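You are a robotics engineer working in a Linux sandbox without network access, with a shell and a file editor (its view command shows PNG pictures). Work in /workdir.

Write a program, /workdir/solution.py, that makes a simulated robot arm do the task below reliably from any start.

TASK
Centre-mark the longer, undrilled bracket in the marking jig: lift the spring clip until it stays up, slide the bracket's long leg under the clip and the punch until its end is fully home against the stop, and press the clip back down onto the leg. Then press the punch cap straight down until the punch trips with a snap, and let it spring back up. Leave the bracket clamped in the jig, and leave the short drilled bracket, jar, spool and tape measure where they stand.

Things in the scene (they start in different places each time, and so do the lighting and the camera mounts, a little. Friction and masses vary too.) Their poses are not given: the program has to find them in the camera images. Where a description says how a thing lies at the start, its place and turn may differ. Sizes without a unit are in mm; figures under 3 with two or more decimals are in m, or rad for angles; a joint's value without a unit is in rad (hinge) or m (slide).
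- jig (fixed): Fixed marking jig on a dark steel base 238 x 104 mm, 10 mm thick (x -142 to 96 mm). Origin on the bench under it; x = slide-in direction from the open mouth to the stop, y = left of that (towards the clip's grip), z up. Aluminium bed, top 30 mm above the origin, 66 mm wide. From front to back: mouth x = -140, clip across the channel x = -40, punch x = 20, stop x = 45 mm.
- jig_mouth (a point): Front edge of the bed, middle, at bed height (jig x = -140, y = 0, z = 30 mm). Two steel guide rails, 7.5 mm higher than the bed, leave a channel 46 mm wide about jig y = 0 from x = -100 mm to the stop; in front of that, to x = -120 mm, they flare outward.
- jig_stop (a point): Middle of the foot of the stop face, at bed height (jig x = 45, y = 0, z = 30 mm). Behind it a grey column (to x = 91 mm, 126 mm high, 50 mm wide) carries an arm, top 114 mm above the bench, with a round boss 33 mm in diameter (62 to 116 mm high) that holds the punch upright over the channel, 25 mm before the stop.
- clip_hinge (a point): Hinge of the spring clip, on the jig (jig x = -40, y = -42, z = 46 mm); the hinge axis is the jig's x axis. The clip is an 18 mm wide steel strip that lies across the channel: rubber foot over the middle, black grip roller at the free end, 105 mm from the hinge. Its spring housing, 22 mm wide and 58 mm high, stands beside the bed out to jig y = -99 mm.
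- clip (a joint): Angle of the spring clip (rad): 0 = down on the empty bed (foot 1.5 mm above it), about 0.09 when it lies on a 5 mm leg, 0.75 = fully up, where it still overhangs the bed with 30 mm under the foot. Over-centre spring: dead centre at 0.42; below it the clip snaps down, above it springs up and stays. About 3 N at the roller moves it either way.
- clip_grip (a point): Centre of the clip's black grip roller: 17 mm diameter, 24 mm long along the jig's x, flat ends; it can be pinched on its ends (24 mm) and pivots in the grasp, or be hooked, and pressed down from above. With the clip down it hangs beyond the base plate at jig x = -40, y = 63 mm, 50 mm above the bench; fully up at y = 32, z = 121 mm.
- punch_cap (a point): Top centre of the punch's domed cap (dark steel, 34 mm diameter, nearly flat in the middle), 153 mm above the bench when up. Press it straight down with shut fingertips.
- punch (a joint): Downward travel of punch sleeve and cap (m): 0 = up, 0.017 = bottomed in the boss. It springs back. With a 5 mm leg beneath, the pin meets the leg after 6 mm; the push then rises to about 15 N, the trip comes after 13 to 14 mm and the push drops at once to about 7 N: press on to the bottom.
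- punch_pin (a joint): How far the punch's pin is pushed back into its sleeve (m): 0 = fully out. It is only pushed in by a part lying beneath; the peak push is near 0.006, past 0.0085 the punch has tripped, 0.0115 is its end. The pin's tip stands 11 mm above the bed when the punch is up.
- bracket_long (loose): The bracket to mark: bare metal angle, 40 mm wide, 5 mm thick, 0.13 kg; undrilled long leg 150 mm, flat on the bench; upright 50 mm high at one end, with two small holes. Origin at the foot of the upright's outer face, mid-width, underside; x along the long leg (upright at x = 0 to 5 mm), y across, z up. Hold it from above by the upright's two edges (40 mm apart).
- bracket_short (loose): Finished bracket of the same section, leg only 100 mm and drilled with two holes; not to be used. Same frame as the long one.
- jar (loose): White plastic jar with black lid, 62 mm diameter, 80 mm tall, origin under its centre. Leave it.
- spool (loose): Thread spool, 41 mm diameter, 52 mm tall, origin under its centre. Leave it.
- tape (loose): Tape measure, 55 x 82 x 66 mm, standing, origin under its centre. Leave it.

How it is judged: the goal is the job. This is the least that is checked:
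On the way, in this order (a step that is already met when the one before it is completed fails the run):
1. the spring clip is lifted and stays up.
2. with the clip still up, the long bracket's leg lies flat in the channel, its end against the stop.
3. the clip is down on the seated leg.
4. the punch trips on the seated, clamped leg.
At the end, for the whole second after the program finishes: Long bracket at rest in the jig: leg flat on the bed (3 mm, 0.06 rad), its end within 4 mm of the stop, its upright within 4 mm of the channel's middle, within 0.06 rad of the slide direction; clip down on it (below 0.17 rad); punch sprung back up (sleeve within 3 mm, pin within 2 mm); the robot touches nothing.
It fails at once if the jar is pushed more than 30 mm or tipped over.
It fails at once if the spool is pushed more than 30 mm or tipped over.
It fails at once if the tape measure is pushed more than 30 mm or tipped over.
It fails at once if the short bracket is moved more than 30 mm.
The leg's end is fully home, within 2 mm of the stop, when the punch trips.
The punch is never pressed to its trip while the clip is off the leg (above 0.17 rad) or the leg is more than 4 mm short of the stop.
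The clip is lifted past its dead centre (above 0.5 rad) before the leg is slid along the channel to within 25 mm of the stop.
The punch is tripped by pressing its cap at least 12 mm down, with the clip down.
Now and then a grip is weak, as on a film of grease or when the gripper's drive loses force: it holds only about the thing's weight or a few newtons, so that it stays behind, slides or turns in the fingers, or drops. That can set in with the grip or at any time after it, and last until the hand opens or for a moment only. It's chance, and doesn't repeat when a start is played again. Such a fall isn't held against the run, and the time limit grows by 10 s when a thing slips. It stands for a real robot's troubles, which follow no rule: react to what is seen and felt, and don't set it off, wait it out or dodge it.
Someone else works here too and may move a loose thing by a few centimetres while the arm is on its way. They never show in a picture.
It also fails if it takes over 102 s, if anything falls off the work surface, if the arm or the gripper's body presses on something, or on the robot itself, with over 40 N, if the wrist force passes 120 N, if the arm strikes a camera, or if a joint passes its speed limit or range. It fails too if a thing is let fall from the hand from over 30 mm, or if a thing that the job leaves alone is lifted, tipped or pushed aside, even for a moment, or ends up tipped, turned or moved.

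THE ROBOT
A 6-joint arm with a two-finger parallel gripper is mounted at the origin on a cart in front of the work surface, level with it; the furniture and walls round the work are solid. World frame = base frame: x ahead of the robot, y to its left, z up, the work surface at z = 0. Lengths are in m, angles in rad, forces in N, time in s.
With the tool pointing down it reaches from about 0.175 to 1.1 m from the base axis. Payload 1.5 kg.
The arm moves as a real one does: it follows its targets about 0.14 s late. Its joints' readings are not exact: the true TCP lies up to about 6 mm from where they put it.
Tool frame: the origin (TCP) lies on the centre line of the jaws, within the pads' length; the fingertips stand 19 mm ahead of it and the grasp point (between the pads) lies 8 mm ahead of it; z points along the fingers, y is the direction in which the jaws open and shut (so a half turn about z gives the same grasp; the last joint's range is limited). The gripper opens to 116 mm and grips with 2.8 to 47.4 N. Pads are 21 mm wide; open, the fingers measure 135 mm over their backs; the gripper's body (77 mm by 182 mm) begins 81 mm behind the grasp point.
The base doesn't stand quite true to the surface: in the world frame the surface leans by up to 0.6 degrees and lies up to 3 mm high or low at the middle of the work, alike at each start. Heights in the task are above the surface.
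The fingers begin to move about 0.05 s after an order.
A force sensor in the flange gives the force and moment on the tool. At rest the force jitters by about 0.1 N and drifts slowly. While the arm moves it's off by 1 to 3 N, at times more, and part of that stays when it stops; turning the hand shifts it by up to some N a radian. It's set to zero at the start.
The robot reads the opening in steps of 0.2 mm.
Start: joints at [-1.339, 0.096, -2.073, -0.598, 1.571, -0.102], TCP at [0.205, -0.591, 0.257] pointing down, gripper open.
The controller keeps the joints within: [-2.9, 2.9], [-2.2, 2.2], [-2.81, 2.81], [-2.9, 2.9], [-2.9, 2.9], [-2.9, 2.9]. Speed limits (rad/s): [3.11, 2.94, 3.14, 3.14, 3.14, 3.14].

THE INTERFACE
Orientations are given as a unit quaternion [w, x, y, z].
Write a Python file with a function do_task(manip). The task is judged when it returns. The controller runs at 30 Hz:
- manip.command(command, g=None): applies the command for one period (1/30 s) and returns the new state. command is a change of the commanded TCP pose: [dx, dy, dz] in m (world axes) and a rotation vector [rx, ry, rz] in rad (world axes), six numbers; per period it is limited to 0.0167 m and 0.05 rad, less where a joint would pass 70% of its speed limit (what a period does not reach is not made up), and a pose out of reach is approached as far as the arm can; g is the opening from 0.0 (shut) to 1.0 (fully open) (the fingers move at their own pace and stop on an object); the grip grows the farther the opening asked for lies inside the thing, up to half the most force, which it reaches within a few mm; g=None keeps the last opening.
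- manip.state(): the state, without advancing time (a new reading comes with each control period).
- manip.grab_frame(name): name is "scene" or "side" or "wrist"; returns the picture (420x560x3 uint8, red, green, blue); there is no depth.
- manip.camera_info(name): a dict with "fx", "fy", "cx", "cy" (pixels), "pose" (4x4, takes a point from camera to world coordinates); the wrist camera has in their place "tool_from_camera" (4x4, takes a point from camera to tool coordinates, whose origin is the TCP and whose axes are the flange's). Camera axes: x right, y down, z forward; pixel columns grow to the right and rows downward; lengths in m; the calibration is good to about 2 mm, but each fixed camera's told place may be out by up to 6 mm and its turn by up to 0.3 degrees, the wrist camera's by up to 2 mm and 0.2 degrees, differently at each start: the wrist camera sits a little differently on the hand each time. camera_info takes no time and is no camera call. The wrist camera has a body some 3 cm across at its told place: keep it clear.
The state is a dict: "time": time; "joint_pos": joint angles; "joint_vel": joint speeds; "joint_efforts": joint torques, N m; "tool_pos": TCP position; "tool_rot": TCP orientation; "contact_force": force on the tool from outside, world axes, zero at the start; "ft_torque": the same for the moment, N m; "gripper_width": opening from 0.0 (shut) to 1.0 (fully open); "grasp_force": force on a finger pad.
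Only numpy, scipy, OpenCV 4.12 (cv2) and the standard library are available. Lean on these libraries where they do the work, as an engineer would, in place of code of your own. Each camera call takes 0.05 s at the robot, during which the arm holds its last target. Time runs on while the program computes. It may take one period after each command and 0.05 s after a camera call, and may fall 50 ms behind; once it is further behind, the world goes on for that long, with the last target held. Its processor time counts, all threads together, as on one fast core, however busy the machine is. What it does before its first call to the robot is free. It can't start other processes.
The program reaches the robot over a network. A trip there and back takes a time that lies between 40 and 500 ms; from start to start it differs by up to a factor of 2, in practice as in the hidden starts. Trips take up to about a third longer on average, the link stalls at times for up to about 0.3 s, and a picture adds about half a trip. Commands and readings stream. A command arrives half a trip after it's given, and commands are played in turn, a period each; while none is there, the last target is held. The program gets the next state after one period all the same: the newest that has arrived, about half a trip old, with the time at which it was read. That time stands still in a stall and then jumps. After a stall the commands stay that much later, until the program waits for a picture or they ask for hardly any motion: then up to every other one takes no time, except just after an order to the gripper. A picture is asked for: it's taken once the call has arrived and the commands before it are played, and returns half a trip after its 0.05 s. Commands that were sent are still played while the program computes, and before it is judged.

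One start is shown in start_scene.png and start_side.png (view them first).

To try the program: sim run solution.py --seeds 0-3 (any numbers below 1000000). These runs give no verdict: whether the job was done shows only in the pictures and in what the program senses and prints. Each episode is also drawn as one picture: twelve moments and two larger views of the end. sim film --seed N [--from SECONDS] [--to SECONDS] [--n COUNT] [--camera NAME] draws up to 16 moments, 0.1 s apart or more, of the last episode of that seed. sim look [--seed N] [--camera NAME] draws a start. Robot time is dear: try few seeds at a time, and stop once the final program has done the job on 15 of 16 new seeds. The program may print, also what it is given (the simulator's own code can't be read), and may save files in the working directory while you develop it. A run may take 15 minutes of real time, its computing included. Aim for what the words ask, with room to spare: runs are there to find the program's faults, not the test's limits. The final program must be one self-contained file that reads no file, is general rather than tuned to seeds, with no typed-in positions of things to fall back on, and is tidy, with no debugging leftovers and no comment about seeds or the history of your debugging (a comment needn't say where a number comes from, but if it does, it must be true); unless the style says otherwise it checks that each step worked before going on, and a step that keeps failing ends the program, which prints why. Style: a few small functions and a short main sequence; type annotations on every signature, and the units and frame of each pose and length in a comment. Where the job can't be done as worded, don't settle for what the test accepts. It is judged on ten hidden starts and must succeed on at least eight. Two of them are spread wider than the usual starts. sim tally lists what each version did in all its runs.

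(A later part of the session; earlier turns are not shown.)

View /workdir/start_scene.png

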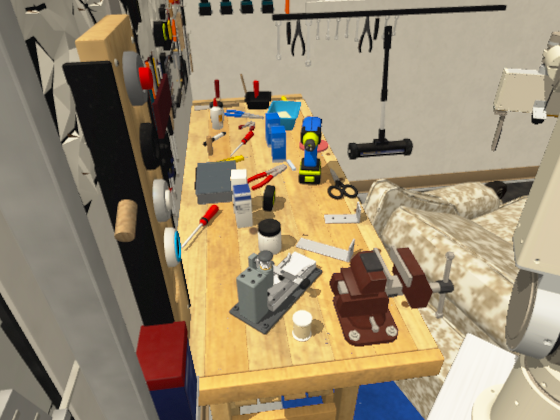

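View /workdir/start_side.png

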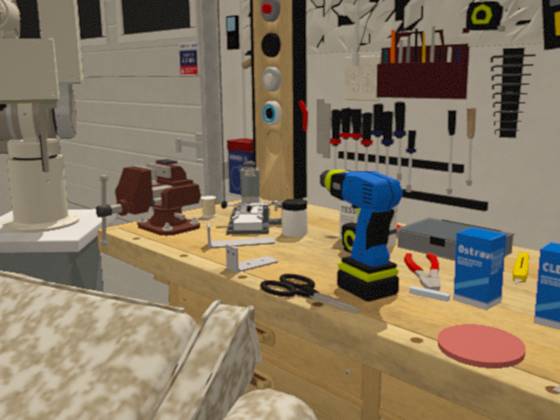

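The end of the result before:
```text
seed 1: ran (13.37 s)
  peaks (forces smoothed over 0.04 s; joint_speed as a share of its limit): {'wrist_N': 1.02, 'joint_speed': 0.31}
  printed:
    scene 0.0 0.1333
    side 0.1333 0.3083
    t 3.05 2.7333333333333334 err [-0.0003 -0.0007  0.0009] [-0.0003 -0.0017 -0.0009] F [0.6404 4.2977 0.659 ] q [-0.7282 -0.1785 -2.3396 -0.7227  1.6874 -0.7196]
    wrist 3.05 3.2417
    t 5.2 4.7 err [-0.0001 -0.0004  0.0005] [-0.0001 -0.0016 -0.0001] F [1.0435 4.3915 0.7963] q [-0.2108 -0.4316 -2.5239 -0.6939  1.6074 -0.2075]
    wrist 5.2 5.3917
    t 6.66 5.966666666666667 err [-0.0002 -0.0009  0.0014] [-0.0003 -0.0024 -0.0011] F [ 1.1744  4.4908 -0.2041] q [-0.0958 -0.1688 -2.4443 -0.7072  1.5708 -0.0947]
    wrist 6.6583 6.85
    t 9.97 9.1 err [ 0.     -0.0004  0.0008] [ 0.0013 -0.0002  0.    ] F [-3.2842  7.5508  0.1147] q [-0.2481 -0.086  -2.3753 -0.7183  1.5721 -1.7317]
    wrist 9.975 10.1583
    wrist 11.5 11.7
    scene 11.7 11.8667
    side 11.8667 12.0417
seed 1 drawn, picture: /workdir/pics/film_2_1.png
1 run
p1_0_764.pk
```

```bash
cd /workdir; python3 -c "
import cv2,numpy as np,pickle,glob
o,l=pickle.load(open(glob.glob('data/p1_0*')[0],'rb'))
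I=[cv2.resize(x['im'][...,::-1],None,fx=1.6,fy=1.6,interpolation=cv2.INTER_CUBIC) for x in o[2:8]]
cv2.imwrite('m.png',np.vstack([np.hstack(I[i:i+2]) for i in (0,2,4)]))
for i in range(0,85,3): print(i,l[i][1]['time'],l[i][0].round(4),l[i][1]['tool_pos'].round(4),l[i][1]['contact_force'].round(2))
for i in range(-41,0,2): print(i,l[i][1]['gripper_width'],l[i][1]['grasp_force'],l[i][1]['tool_pos']-l[i][0])
"
```

View /workdir/m.png

View /workdir/pics/film_2_1.png

```text
0 0.3417 [ 0.2048 -0.5898  0.2567] [ 0.2046 -0.5901  0.2567] [ 0.19 -0.16  0.2 ]
3 0.4583 [ 0.2076 -0.5864  0.257 ] [ 0.2047 -0.5901  0.2567] [-0.28 -0.26 -0.21]
6 0.5583 [ 0.2133 -0.5791  0.2575] [ 0.2046 -0.5901  0.2568] [0.14 0.3  0.05]
9 0.65 [ 0.2217 -0.5685  0.2583] [ 0.2057 -0.5898  0.2592] [-0.5  -0.3  -0.46]
12 0.75 [ 0.2325 -0.5549  0.2593] [ 0.2111 -0.585   0.2617] [-0.18  0.07 -0.95]
15 0.85 [ 0.2452 -0.5388  0.2605] [ 0.2193 -0.5737  0.2613] [-0.57 -0.52 -0.04]
18 0.9583 [ 0.2596 -0.5206  0.2619] [ 0.2307 -0.558   0.2608] [ 0.79  0.17 -0.72]
21 1.0417 [ 0.2754 -0.5007  0.2634] [ 0.2407 -0.5453  0.2616] [-0.16 -0.14  1.05]
24 1.1583 [ 0.2921 -0.4795  0.265 ] [ 0.2563 -0.526   0.2634] [-0.65 -0.16 -0.95]
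27 1.2583 [ 0.3096 -0.4575  0.2667] [ 0.2715 -0.5069  0.2649] [ 0.6   1.56 -0.07]
30 1.35 [ 0.3273 -0.435   0.2683] [ 0.2865 -0.4878  0.2663] [0.57 1.   0.61]
33 1.4583 [ 0.3451 -0.4126  0.27  ] [ 0.3051 -0.4644  0.2681] [ 1.66  2.91 -0.54]
36 1.55 [ 0.3625 -0.3906  0.2717] [ 0.3205 -0.4448  0.2696] [0.91 2.31 0.48]
39 1.65 [ 0.3792 -0.3694  0.2733] [ 0.3376 -0.4232  0.2712] [0.28 3.51 0.01]
42 1.7583 [ 0.395  -0.3495  0.2748] [ 0.3564 -0.3993  0.273 ] [0.12 2.32 0.34]
45 1.8583 [ 0.4094 -0.3313  0.2761] [ 0.3733 -0.3778  0.2746] [0.95 3.56 2.69]
48 1.95 [ 0.4222 -0.3152  0.2774] [ 0.388  -0.3591  0.276 ] [ 2.2   3.97 -0.07]
51 2.0583 [ 0.4329 -0.3016  0.2784] [ 0.4042 -0.3386  0.2775] [0.19 3.74 0.49]
54 2.1583 [ 0.4413 -0.291   0.2792] [ 0.4175 -0.3216  0.2788] [ 1.66  4.44 -0.12]
57 2.25 [ 0.4471 -0.2837  0.2797] [ 0.428  -0.3081  0.2797] [2.1  4.53 0.13]
60 2.3583 [ 0.4498 -0.2802  0.28  ] [ 0.4382 -0.2953  0.2807] [1.06 4.38 1.02]
63 2.45 [ 0.45 -0.28  0.28] [ 0.4444 -0.2875  0.2816] [0.93 4.07 0.79]
66 2.55 [ 0.45 -0.28  0.28] [ 0.4482 -0.2824  0.2821] [0.84 4.74 0.38]
69 2.6583 [ 0.45 -0.28  0.28] [ 0.4495 -0.2808  0.2823] [0.74 4.31 0.7 ]
72 2.7333 [ 0.45 -0.28  0.28] [ 0.4496 -0.2807  0.2824] [0.41 4.4  0.41]
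75 2.85 [ 0.45 -0.28  0.28] [ 0.4497 -0.2807  0.2821] [0.9  4.36 0.79]
78 2.9417 [ 0.45 -0.28  0.28] [ 0.4497 -0.2807  0.2815] [0.21 4.32 0.69]
81 3.05 [ 0.45 -0.28  0.28] [ 0.4497 -0.2807  0.2809] [0.64 4.3  0.66]
84 3.3417 [ 0.4498 -0.2756  0.28  ] [ 0.4499 -0.2803  0.2806] [0.58 4.64 0.57]
-41 0.9992932253059819 0.0 [ 4.47702022e-05 -4.30860401e-04  7.61719071e-04]
-39 0.9992932253059819 0.0 [ 5.91647666e-05 -4.64175035e-04  7.81267690e-04]
-37 0.9992932253059819 0.0 [ 5.28231505e-05 -4.64108557e-04  7.69621773e-04]
-35 0.9536028270987761 0.0 [ 5.98215244e-05 -4.54736360e-04  7.77000708e-04]
-33 0.8961213583864851 0.0 [ 5.18173808e-05 -4.42223204e-04  7.67765331e-04]
-31 0.8224271677297018 0.0 [ 6.09418628e-05 -4.36467443e-04  7.78368805e-04]
-29 0.7575762799517325 0.0 [ 5.00173313e-05 -4.47968968e-04  7.63624069e-04]
-27 0.6632477159110499 0.0 [ 5.35120146e-05 -4.51201015e-04  7.71037289e-04]
-25 0.5969229443199449 0.0 [ 5.85586044e-05 -4.36134288e-04  7.71105517e-04]
-23 0.5129115669712119 0.0 [ 5.90110999e-05 -4.44310403e-04  7.83204581e-04]
-21 0.4465867953801069 0.0 [ 5.99426533e-05 -4.41601209e-04  7.74515462e-04]
-19 0.3817359076021376 0.0 [ 5.70220839e-05 -4.39335026e-04  7.76998532e-04]
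-17 0.2874073435614549 0.0 [ 5.49071638e-05 -4.49553299e-04  7.72173753e-04]
-15 0.21223926909153595 0.0 [ 6.36676799e-05 -4.38358891e-04  7.78568638e-04]
-13 0.14591449750043095 0.0 [ 4.54198639e-05 -4.34800856e-04  7.65289917e-04]
-11 0.07074642303051198 0.0 [ 5.83367261e-05 -4.51091451e-04  7.77698482e-04]
-9 0.017686605757627996 0.0 [ 5.63863103e-05 -4.46683327e-04  7.71506358e-04]
-7 0.004421651439406999 0.0 [ 5.79257326e-05 -4.39259737e-04  7.74401451e-04]
-5 0.004421651439406999 0.0 [ 5.50690378e-05 -4.40127442e-04  7.69933651e-04]
-3 0.004421651439406999 0.0 [ 5.36704441e-05 -4.33003969e-04  7.69183380e-04]
-1 0.004421651439406999 0.0 [ 6.02476104e-05 -4.40644560e-04  7.73812530e-04]
```

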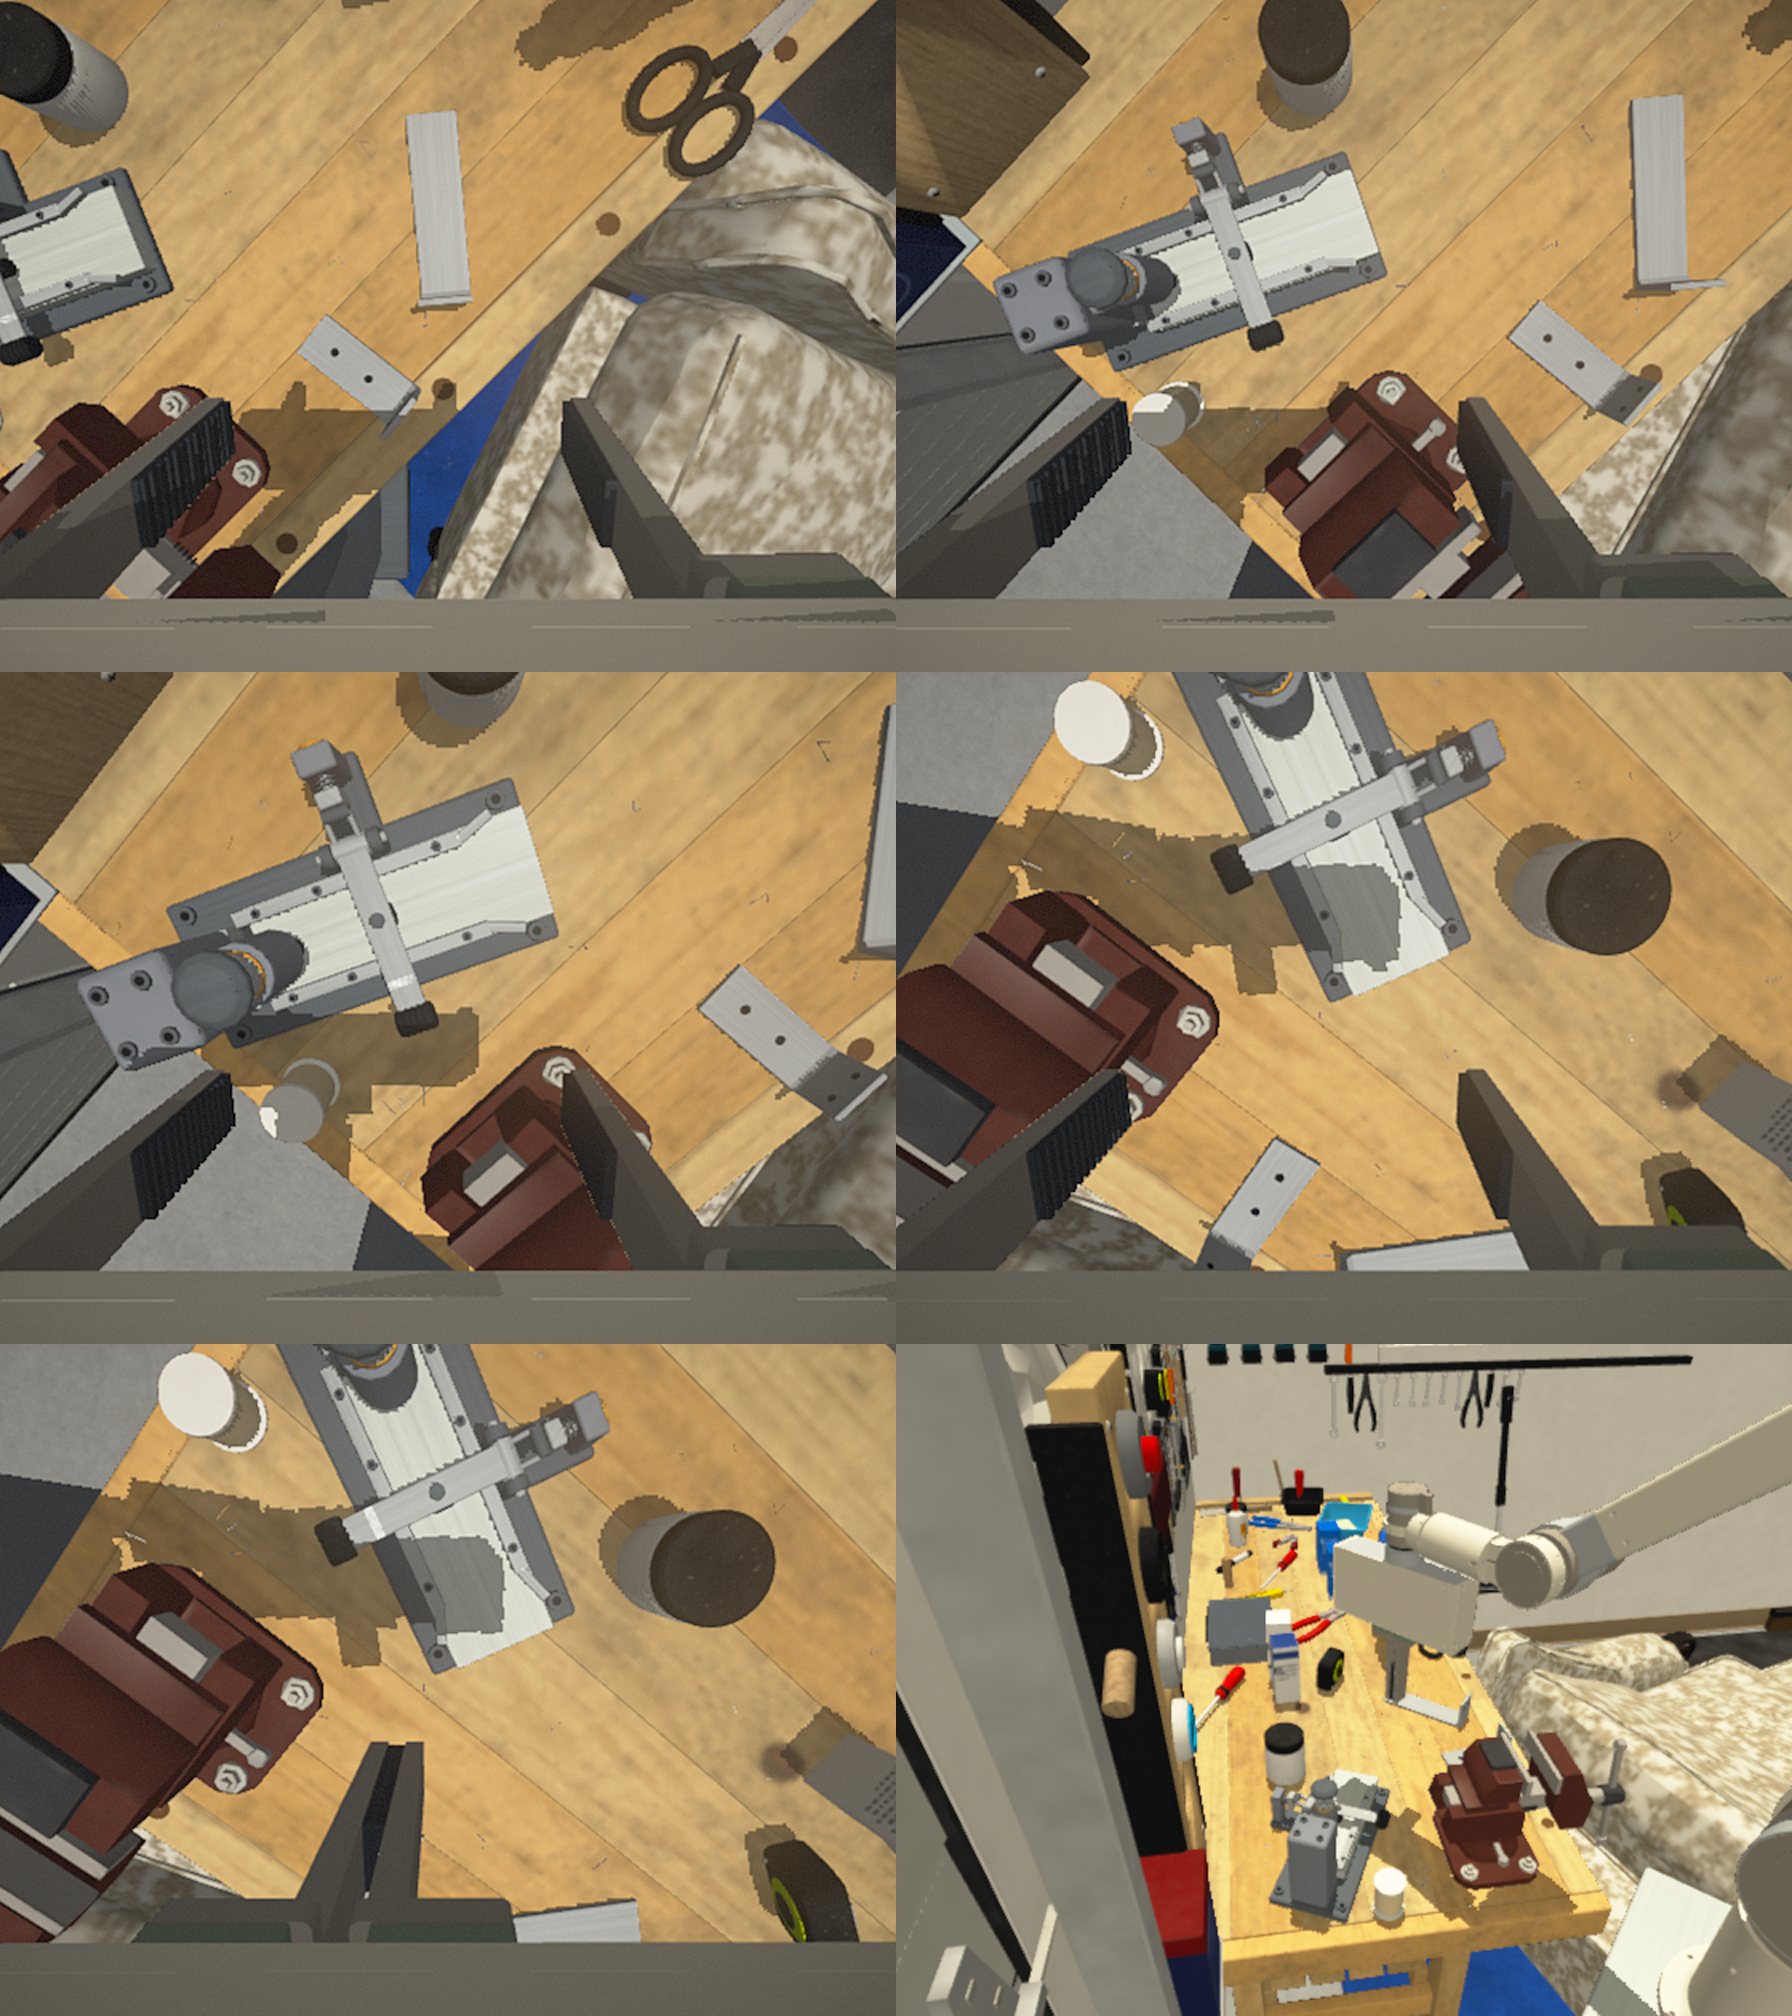

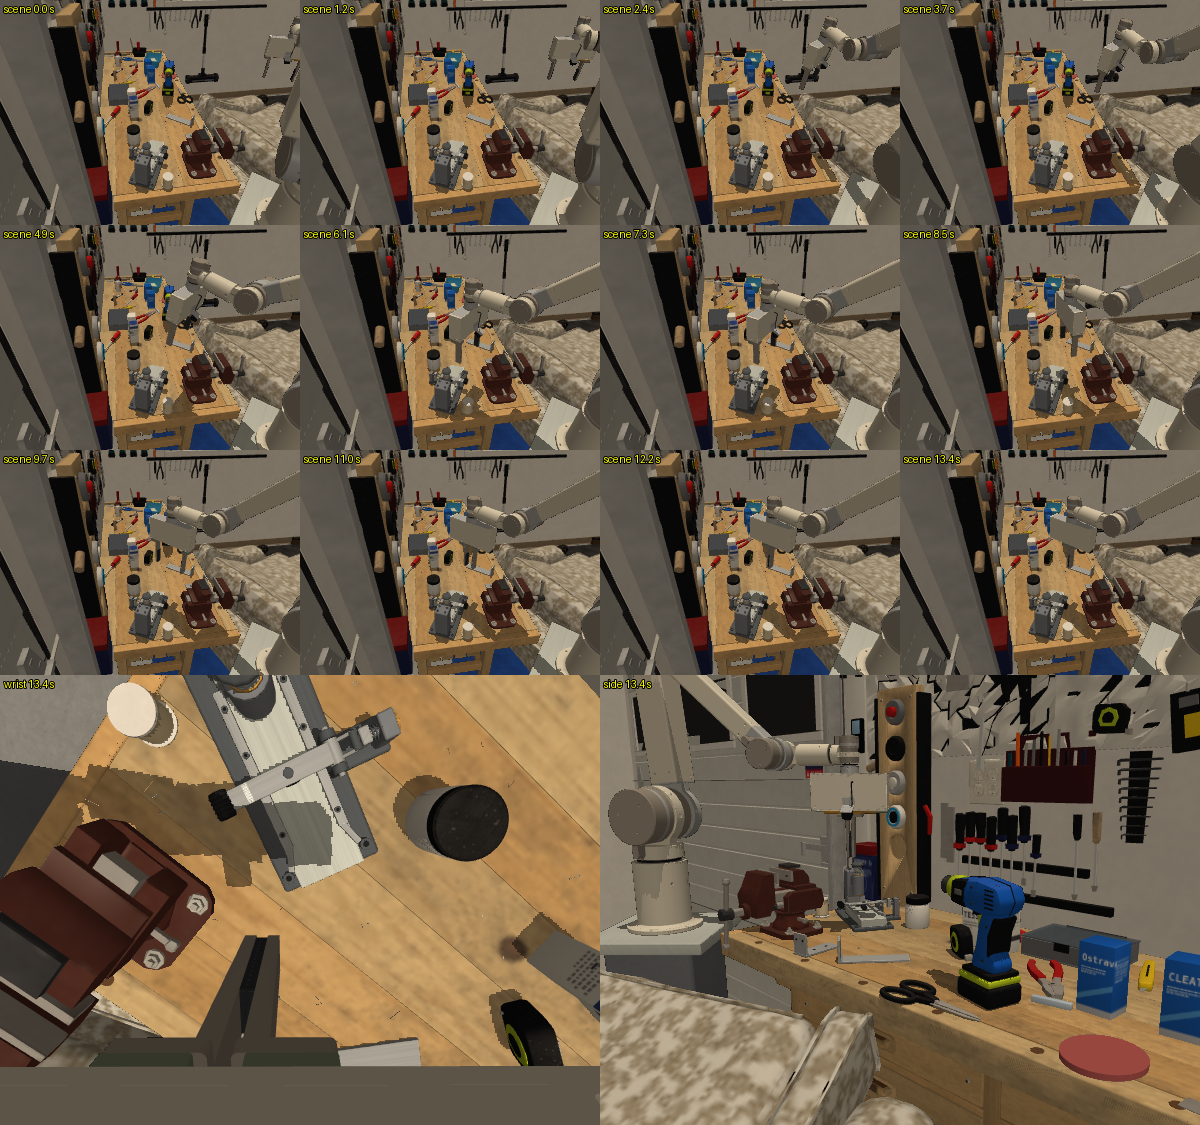

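```bash
cd /workdir; python3 -c "
import cv2,numpy as np,pickle,glob
o,l=pickle.load(open(glob.glob('data/p1_0*')[0],'rb'))
im=o[4]['im']
a=cv2.resize(im[30:270,30:370,::-1],None,fx=5,fy=5,interpolation=cv2.INTER_CUBIC)
f=np.hstack([o[3]['im'],o[5]['im'],o[0]['im']]).astype('f4')
c=(f[...,0]-f[...,2])/(f.sum(2)+20); d=f[...,0]-f[...,2]
g=np.vstack([np.clip(c*700+40,0,255),np.clip(d*1.5+40,0,255)]).astype('u1')
g=np.pad(g,((0,0),(0,20)))
cv2.imwrite('m.png',np.vstack([a,cv2.cvtColor(g,cv2.COLOR_GRAY2BGR)]))
for k,(u,v) in [(3,(400,60)),(3,(470,130)),(3,(260,140)),(3,(190,200)),(3,(320,300)),(4,(270,230)),(3,(255,20)),(3,(50,80)),(3,(520,300))]: print(o[k]['im'][v,u])
"
```

View /workdir/m.png

```text
[205 170 114]
[180 176 169]
[213 214 201]
[88 92 92]
[72 43 40]
[121 103  74]
[63 55 45]
[89 71 51]
[139 134 121]
```

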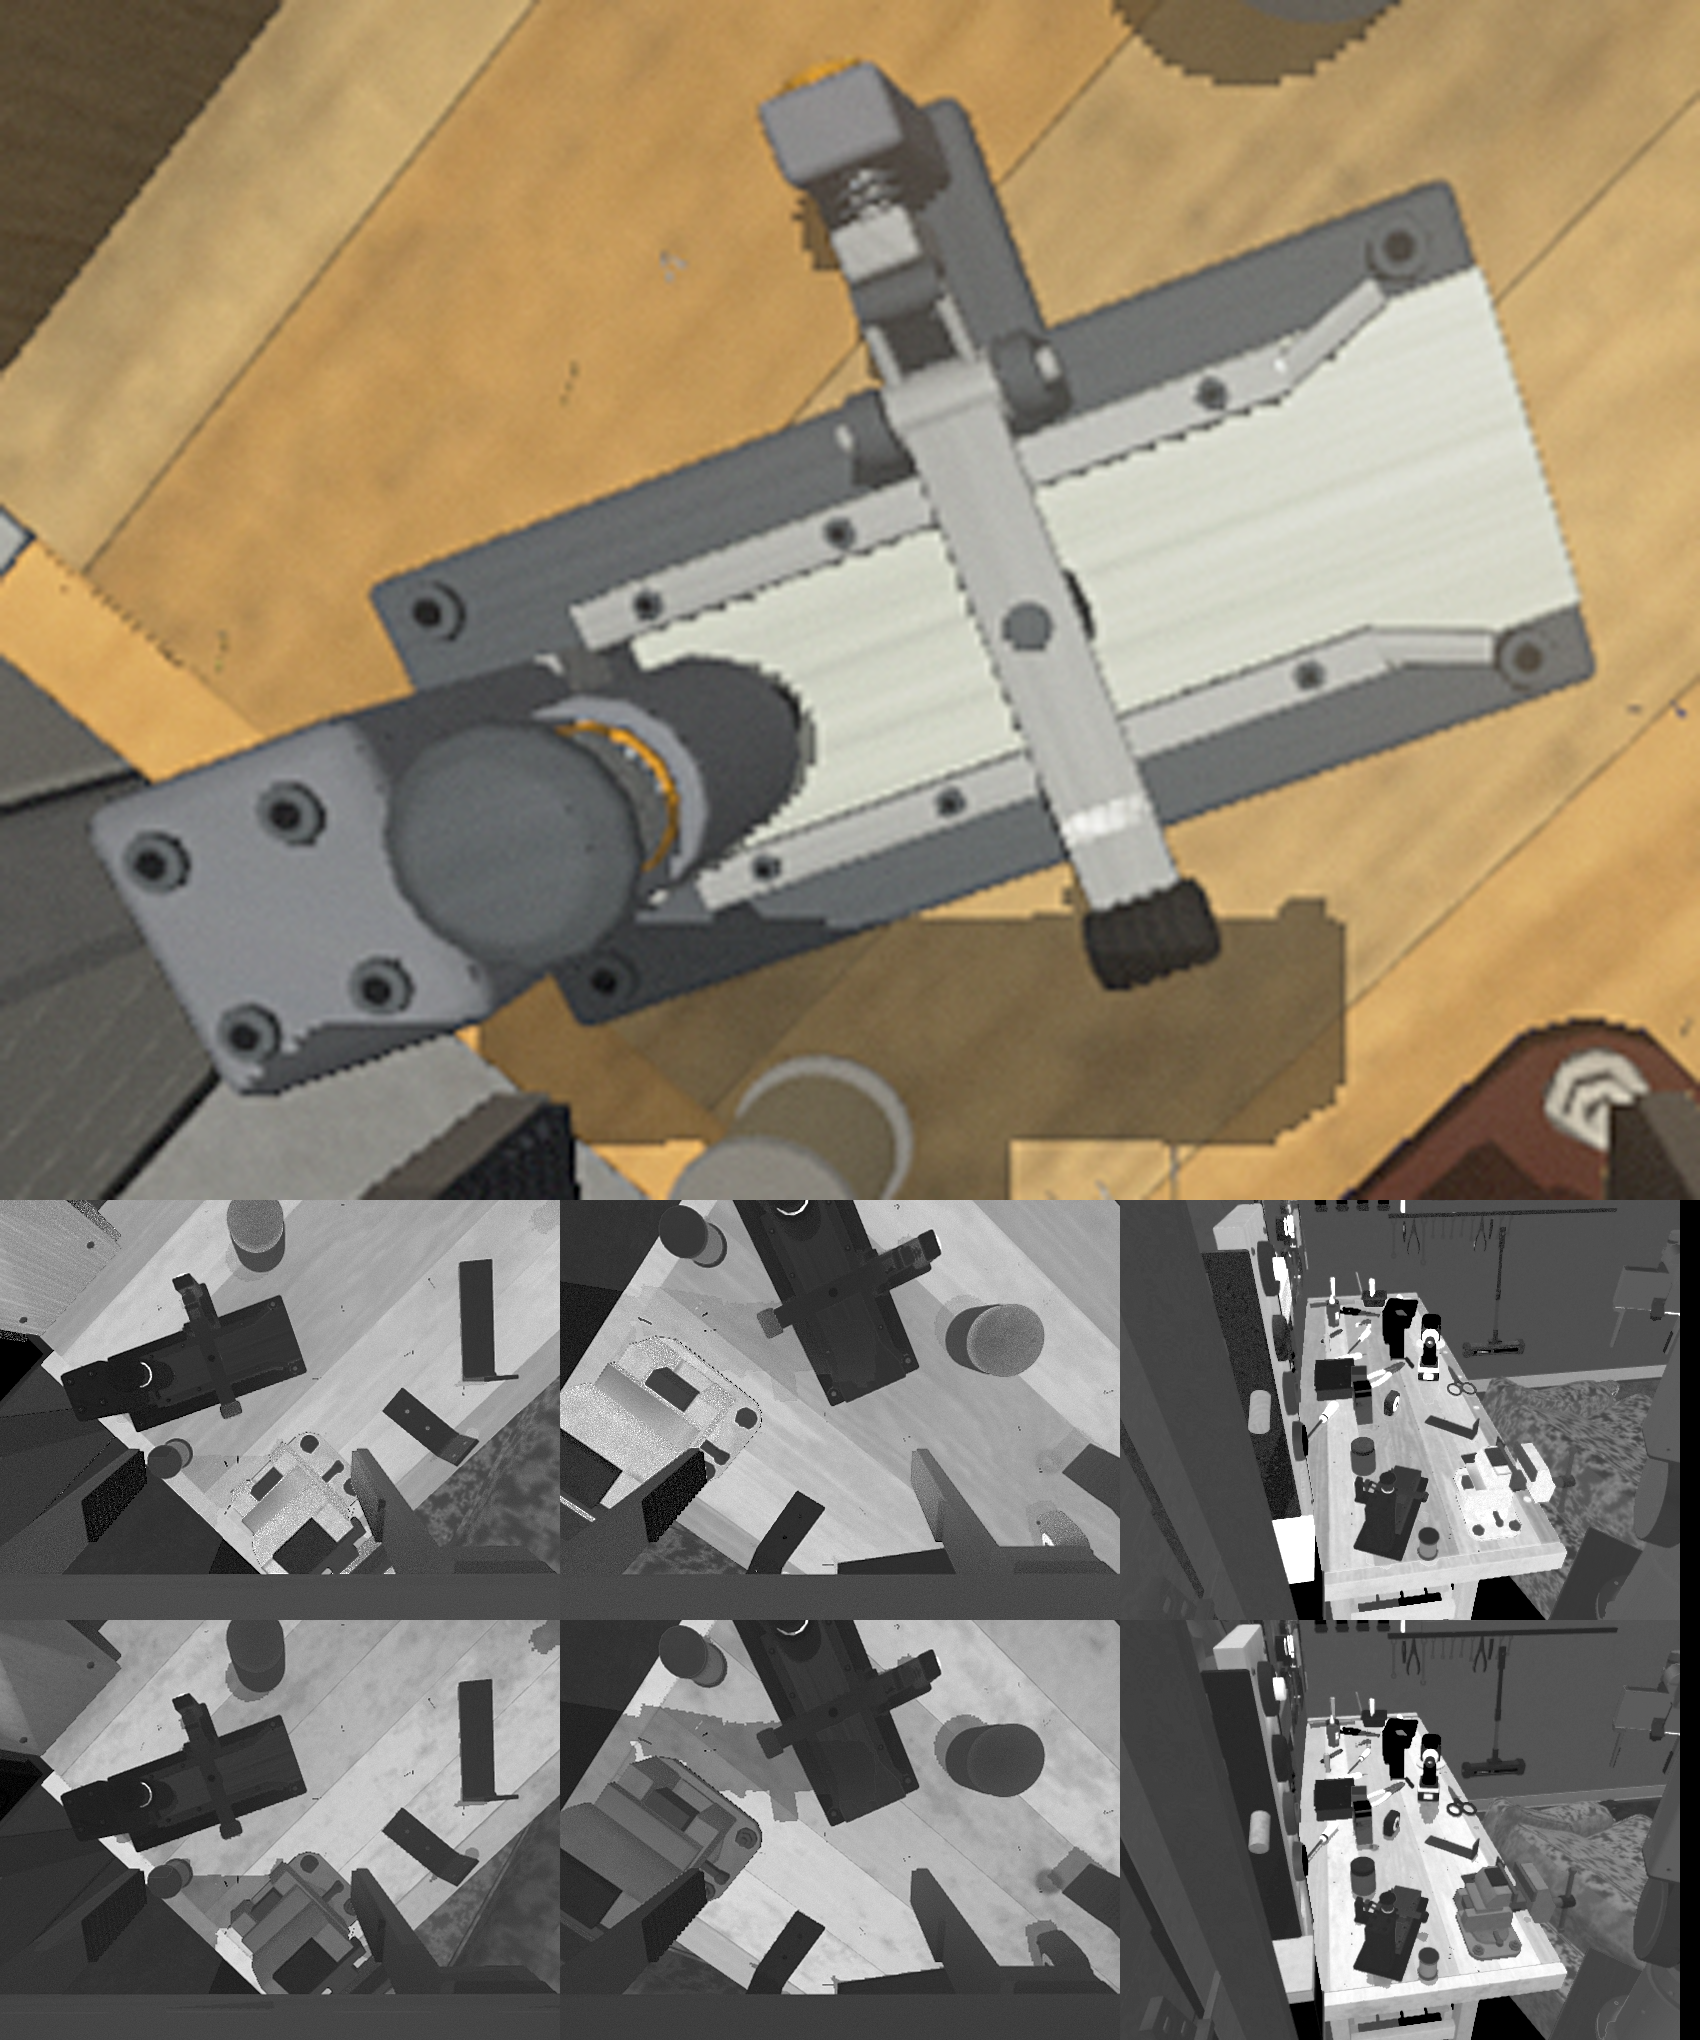

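```bash
cd /workdir; cat > vis.py <<'E'
from __future__ import annotations
import itertools
from dataclasses import dataclass
import cv2
import numpy as np
from scipy.optimize import least_squares
from scipy.spatial.transform import Rotation

Array = np.ndarray
MM = 1e-3

def pose(x=0.,y=0.,z=0.,yaw=0.,pitch=0.,roll=0.):
    T=np.eye(4); T[:3,:3]=Rotation.from_euler("ZYX",[yaw,pitch,roll]).as_matrix(); T[:3,3]=x,y,z; return T
def apply(T,p): return p@T[:3,:3].T+T[:3,3]
def box(x,y,z): return np.array(list(itertools.product(x,y,z)),float)*MM
def post(x,y,r,z):
    a=np.arange(16)*np.pi/8
    return np.array([(x+r*np.cos(t),y+r*np.sin(t),h) for t in a for h in z])*MM
JIG=[box((-142,96),(-52,52),(0,10)),box((-140,45),(-33,33),(10,30)),box((45,91),(-25,25),(10,126))]
JIG_REST=[box((-60,-20),(-106,-40),(0,62)),box((-54,-26),(-42,74),(38,62)),post(20,0,18,(62,153))]
def bracket(L): return [box((0,L),(-20,20),(0,5)),box((0,5),(-20,20),(0,50))]
LONG=bracket(150)

class View:
    def __init__(s,im,info,tool,width):
        s.K=np.array([[info['fx'],0,info['cx']],[0,info['fy'],info['cy']],[0,0,1]])
        s.camera=tool@info['tool_from_camera'] if 'tool_from_camera' in info else info['pose']
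        s.inv=np.linalg.inv(s.camera); s.im=im
        f=im.astype('f4'); s.warmth=f[...,0]-f[...,2]; s.grey=f.mean(2)
        s.chroma=s.warmth/(3*s.grey+20)
        s.hidden=np.zeros(im.shape[:2],'u1')
        if 'tool_from_camera' in info:
            h=width/2/MM
            parts=[box((-39,39),(-91,91),(-120,-72)),box((-24,24),(-h-45,h+45),(-73,-60))]
            for k in (-1,1): parts.append(np.vstack([box((-12,12),(k*(h-1),k*(h+11)),(20,)),box((-18,18),(k*(h-1),k*(h+24)),(-73,))]))
            s.hidden=s.mask([apply(tool,p) for p in parts])
    def project(s,p):
        c=apply(s.inv,p)@s.K.T; return c[...,:2]/np.maximum(c[...,2:],1e-2)
    def mask(s,parts):
        m=np.zeros(s.grey.shape,'u1')
        for p in parts: cv2.fillConvexPoly(m,cv2.convexHull(np.round(s.project(p)*8).astype('i4')),1,shift=3)
        return m
def sample(im,uv,border=0):
    uv=uv.astype('f4'); 
    return cv2.remap(im,uv.reshape(len(uv),-1,2),None,cv2.INTER_LINEAR,borderValue=border).reshape(uv.shape[:-1])

def outline(v,parts,T,cover=()):
    P=[];N=[]
    for part in parts:
        uv=v.project(apply(T,part)); hull=cv2.convexHull(uv.astype('f4'),returnPoints=False).ravel()
        for a,b in zip(hull,np.roll(hull,-1)):
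            d=uv[b]-uv[a]; L=np.linalg.norm(d); n=int(min(L,400)/3)
            t=(np.arange(n)[:,None]+.5)/max(n,1)
            P.append(part[a]+t*(part[b]-part[a])); N.append(np.tile([d[1]/L,-d[0]/L],(n,1)))
    P=np.vstack(P);N=np.vstack(N); uv=v.project(apply(T,P))
    own=v.mask([apply(T,p) for p in parts]); other=cv2.dilate(v.hidden|v.mask(cover),np.ones((5,5),'u1'))
    ok=(sample(own|other,uv+2.5*N,1)==0)&(sample(other,uv-2.5*N,1)==0)
    return P[ok],N[ok],uv[ok]

def edges(v,uv,N,reach):
    t=np.arange(-reach-2,reach+2.01,.5); line=uv[:,None]+t[None,:,None]*N[:,None]
    c=sample(v.chroma,line); w=sample(v.warmth,line)
    step=(c[:,8:]-c[:,:-8]+c[:,6:-2]-c[:,2:-6])/2
    step[c[:,:-8]>0.12]=0
    k=np.argmax(step*(1-.3*(t[4:-4]/reach)**2),1); r=np.arange(len(k))
    win=k[:,None]+np.arange(8); g=np.maximum(np.diff(w,axis=1)[r[:,None],win],0)**2+1e-6
    off=(g*(t[win]+.25)).sum(1)/g.sum(1)
    return off,step[r,k]>0.06

def fit(views,parts,T0,sigma,rest=(),cover=(),reaches=(10,5,3,2)):
    sigma=np.array(sigma); x=np.zeros(6)
    for reach in reaches:
        T=T0@pose(*x*sigma); M=[]; total=0
        for v in views:
            P,N,uv=outline(v,parts,T,[apply(T,p) for p in rest]+list(cover))
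            if not len(P): continue
            off,ok=edges(v,uv,N,reach); total+=len(P)
            M.append((v,P[ok],N[ok],(uv+off[:,None]*N)[ok]))
        if not total: return T0,0,0,0
        def res(x):
            T=T0@pose(*x*sigma)
            return np.concatenate([((v.project(apply(T,P))-q)*N).sum(1) for v,P,N,q in M]+[x])
        sol=least_squares(res,x,loss='soft_l1' if reach>3 else 'cauchy',f_scale=reach/4,max_nfev=8); x=sol.x
    r=sol.fun[:-6]; good=np.abs(r)<1
    return T0@pose(*x*sigma),good.sum()/total,good.sum(),np.sqrt(np.mean(r[good]**2)) if good.any() else 0

def candidates(views,x_range,half,z,count):
    cell=3*MM; n=240
    centre=np.mean([v.camera[:2,3] for v in views],0)
    g=(np.arange(n)-n/2)*cell; X,Y=np.meshgrid(g+centre[0],g+centre[1]); P=np.stack([X,Y,0*X+z],-1)
    maps=[]
    for v in views:
        m=np.clip((0.11-v.chroma)/0.04,-1,1); m[v.hidden>0]=2
        maps.append(sample(m,v.project(P),2))
    metal=np.min(maps,0); metal[metal>1]=0
    L=(x_range[1]-x_range[0])/2*MM; half*=MM; k=int((np.hypot(L,half)+.015)/cell)
    U,V=np.meshgrid(*[np.arange(-k,k+1)*cell]*2); yaws=np.radians(np.arange(0,180,5)); S=[]
    for a in yaws:
        d=np.maximum(abs(U*np.cos(a)+V*np.sin(a))-L,abs(V*np.cos(a)-U*np.sin(a))-half)
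        i=d<0; o=(d>0)&(d<.012)
        S.append(cv2.filter2D(metal,-1,(i/i.sum()-o/o.sum()).astype('f4'),borderType=cv2.BORDER_CONSTANT))
    S=np.array(S); best=S.max(0); out=[]
    for _ in range(count):
        r,c=np.unravel_index(best.argmax(),best.shape); a=yaws[S[:,r,c].argmax()]
        out+=[pose(X[r,c],Y[r,c],0,a+f)@pose(-np.mean(x_range)*MM) for f in (0,np.pi)]
        print('cand',best[r,c]);cv2.circle(best,(int(c),int(r)),15,-9,-1)
    return out
E
cat > dev.py <<'E'
from vis import *
import pickle,glob,time
np.set_printoptions(precision=4,suppress=True)
def tool(s):
    T=np.eye(4);T[:3,:3]=Rotation.from_quat(s['tool_rot'],scalar_first=True).as_matrix();T[:3,3]=s['tool_pos'];return T
def mk(o): return View(o['im'],o['info'],tool(o['s']),o['s']['gripper_width']*.116)
def show(T): return np.r_[T[:3,3]*1000,Rotation.from_matrix(T[:3,:3]).as_euler('ZYX',degrees=True)].round(2)
def draw(v,items,k=2):
    im=v.im[...,::-1].copy(); im[v.hidden>0]//=2
    im=cv2.resize(im,None,fx=k,fy=k,interpolation=cv2.INTER_CUBIC)
    for parts,T in items:
        for p in parts:
            uv=(v.project(apply(T,p))+.5)*k-.5
            cv2.polylines(im,[cv2.convexHull((uv*8).round().astype('i4'))],True,(0,255,0),1,cv2.LINE_AA,3)
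    return im
E
cat > t1.py <<'E'
from dev import *
o,l=pickle.load(open(glob.glob('data/p1_0*')[0],'rb'))
V=[mk(x) for x in o]
sg=[.02,.02,.003,.2,.005,.005]
t=time.process_time()
R=[fit([V[3]],JIG,T,sg,JIG_REST) for T in candidates([V[3]],(-142,96),52,.01,1)]
for r in R: print(show(r[0]),r[1:])
J=max(R,key=lambda r:r[1])[0]
print(time.process_time()-t)
R=[fit(V[2:4],LONG,T,sg) for T in candidates(V[2:4],(0,150),20,.004,3)]
for r in R: print(show(r[0]),r[1:])
B=max(R,key=lambda r:r[1])[0]
print(time.process_time()-t)
for i in (0,2,3,4,5):
    r=fit([V[i]],JIG,J,sg,JIG_REST);print(i,show(r[0]),r[1:])
    r=fit([V[i]],JIG,J,[.02,.02,.02,.2,.05,.05],JIG_REST);print(i,show(r[0]),r[1:])
for i in (0,1,2,3):
    r=fit([V[i]],LONG,B,sg);print(i,show(r[0]),r[1:])
I=[draw(V[i],[(JIG+JIG_REST,J),(LONG,B)]) for i in (2,3,4,5)]
cv2.imwrite('m.png',np.vstack([np.hstack(I[:2]),np.hstack(I[2:])]))
E
OMP_NUM_THREADS=1 python3 t1.py
```

View /workdir/m.png

```text
cand 1.535619
[506.    81.56   0.56 109.5   -0.03  -0.82] (np.float64(0.8655913978494624), np.int64(161), np.float64(0.26508132990891287))
[520.97  38.47   2.08 -70.73  -1.75   1.05] (np.float64(0.8390804597701149), np.int64(146), np.float64(0.27588551695132296))
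1.0088339339999999
cand 1.8784649
cand 1.2465979
cand 1.1851209
[ 493.06 -292.59    4.47    4.64   -0.06   -0.03] (np.float64(0.8461538461538461), np.int64(198), np.float64(0.30796187659685))
[ 640.82 -280.45    4.97 -175.26    0.3     0.01] (np.float64(0.7543859649122807), np.int64(172), np.float64(0.2861037691164923))
[ 405.26 -259.06    5.62   51.1    -0.01   -0.02] (np.float64(0.5894736842105263), np.int64(112), np.float64(0.24052583779865627))
[ 485.25 -159.88    5.82 -128.88   -0.03    0.01] (np.float64(0.5483870967741935), np.int64(102), np.float64(0.18932123468006415))
[ 443.58 -296.64    4.17    4.62   -0.09   -0.01] (np.float64(0.4722222222222222), np.int64(102), np.float64(0.2496279032816423))
[ 615.89 -282.63    4.5  -175.32    0.09    0.01] (np.float64(0.5848214285714286), np.int64(131), np.float64(0.2769923814440742))
2.1481474780000003
0 [510.93  77.94 -11.44 109.81   0.03  -0.81] (np.float64(0.9836065573770492), np.int64(60), np.float64(0.2013463943780608))
0 [512.34  75.97 -14.3  109.68   0.5   -0.86] (np.float64(0.9836065573770492), np.int64(60), np.float64(0.18405239400918094))
2 [503.94  86.51  -4.61 109.48  -0.02  -0.77] (np.float64(1.0), np.int64(72), np.float64(0.2234394149101622))
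2 [503.67  85.94  -4.25 109.62   0.23   0.09] (np.float64(1.0), np.int64(72), np.float64(0.1974651815039131))
3 [506.    81.56   0.59 109.5   -0.06  -0.83] (np.float64(0.8655913978494624), np.int64(161), np.float64(0.2666820625356439))
3 [506.    81.56   0.63 109.52  -0.14  -0.85] (np.float64(0.8648648648648649), np.int64(160), np.float64(0.25379218546682003))
4 [506.37  82.04   0.62 109.52   0.09  -0.64] (np.float64(0.8137651821862348), np.int64(201), np.float64(0.3492917785854596))
4 [506.36  82.02   0.63 109.53   0.25  -0.63] (np.float64(0.8089430894308943), np.int64(199), np.float64(0.3324842472362871))
5 [505.61  78.67   0.32 109.47   0.01  -0.8 ] (np.float64(0.9391891891891891), np.int64(139), np.float64(0.18912433044385332))
5 [505.59  78.55   0.04 109.47   0.27  -0.13] (np.float64(0.8774193548387097), np.int64(136), np.float64(0.15619575682664366))
0 [ 492.7  -285.54   -0.73    4.59   -0.07   -0.  ] (np.float64(1.0), np.int64(48), np.float64(0.22676373789357127))
1 [ 495.64 -297.78    0.53    4.54   -0.01   -0.1 ] (np.float64(0.96875), np.int64(62), np.float64(0.2233115690011801))
2 [ 491.04 -293.01   10.49    4.78    0.51   -0.05] (np.float64(0.9823008849557522), np.int64(111), np.float64(0.17325378584357232))
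3 [ 493.49 -290.8     7.18    4.56   -0.15   -0.  ] (np.float64(0.967741935483871), np.int64(120), np.float64(0.24144509235329734))
```

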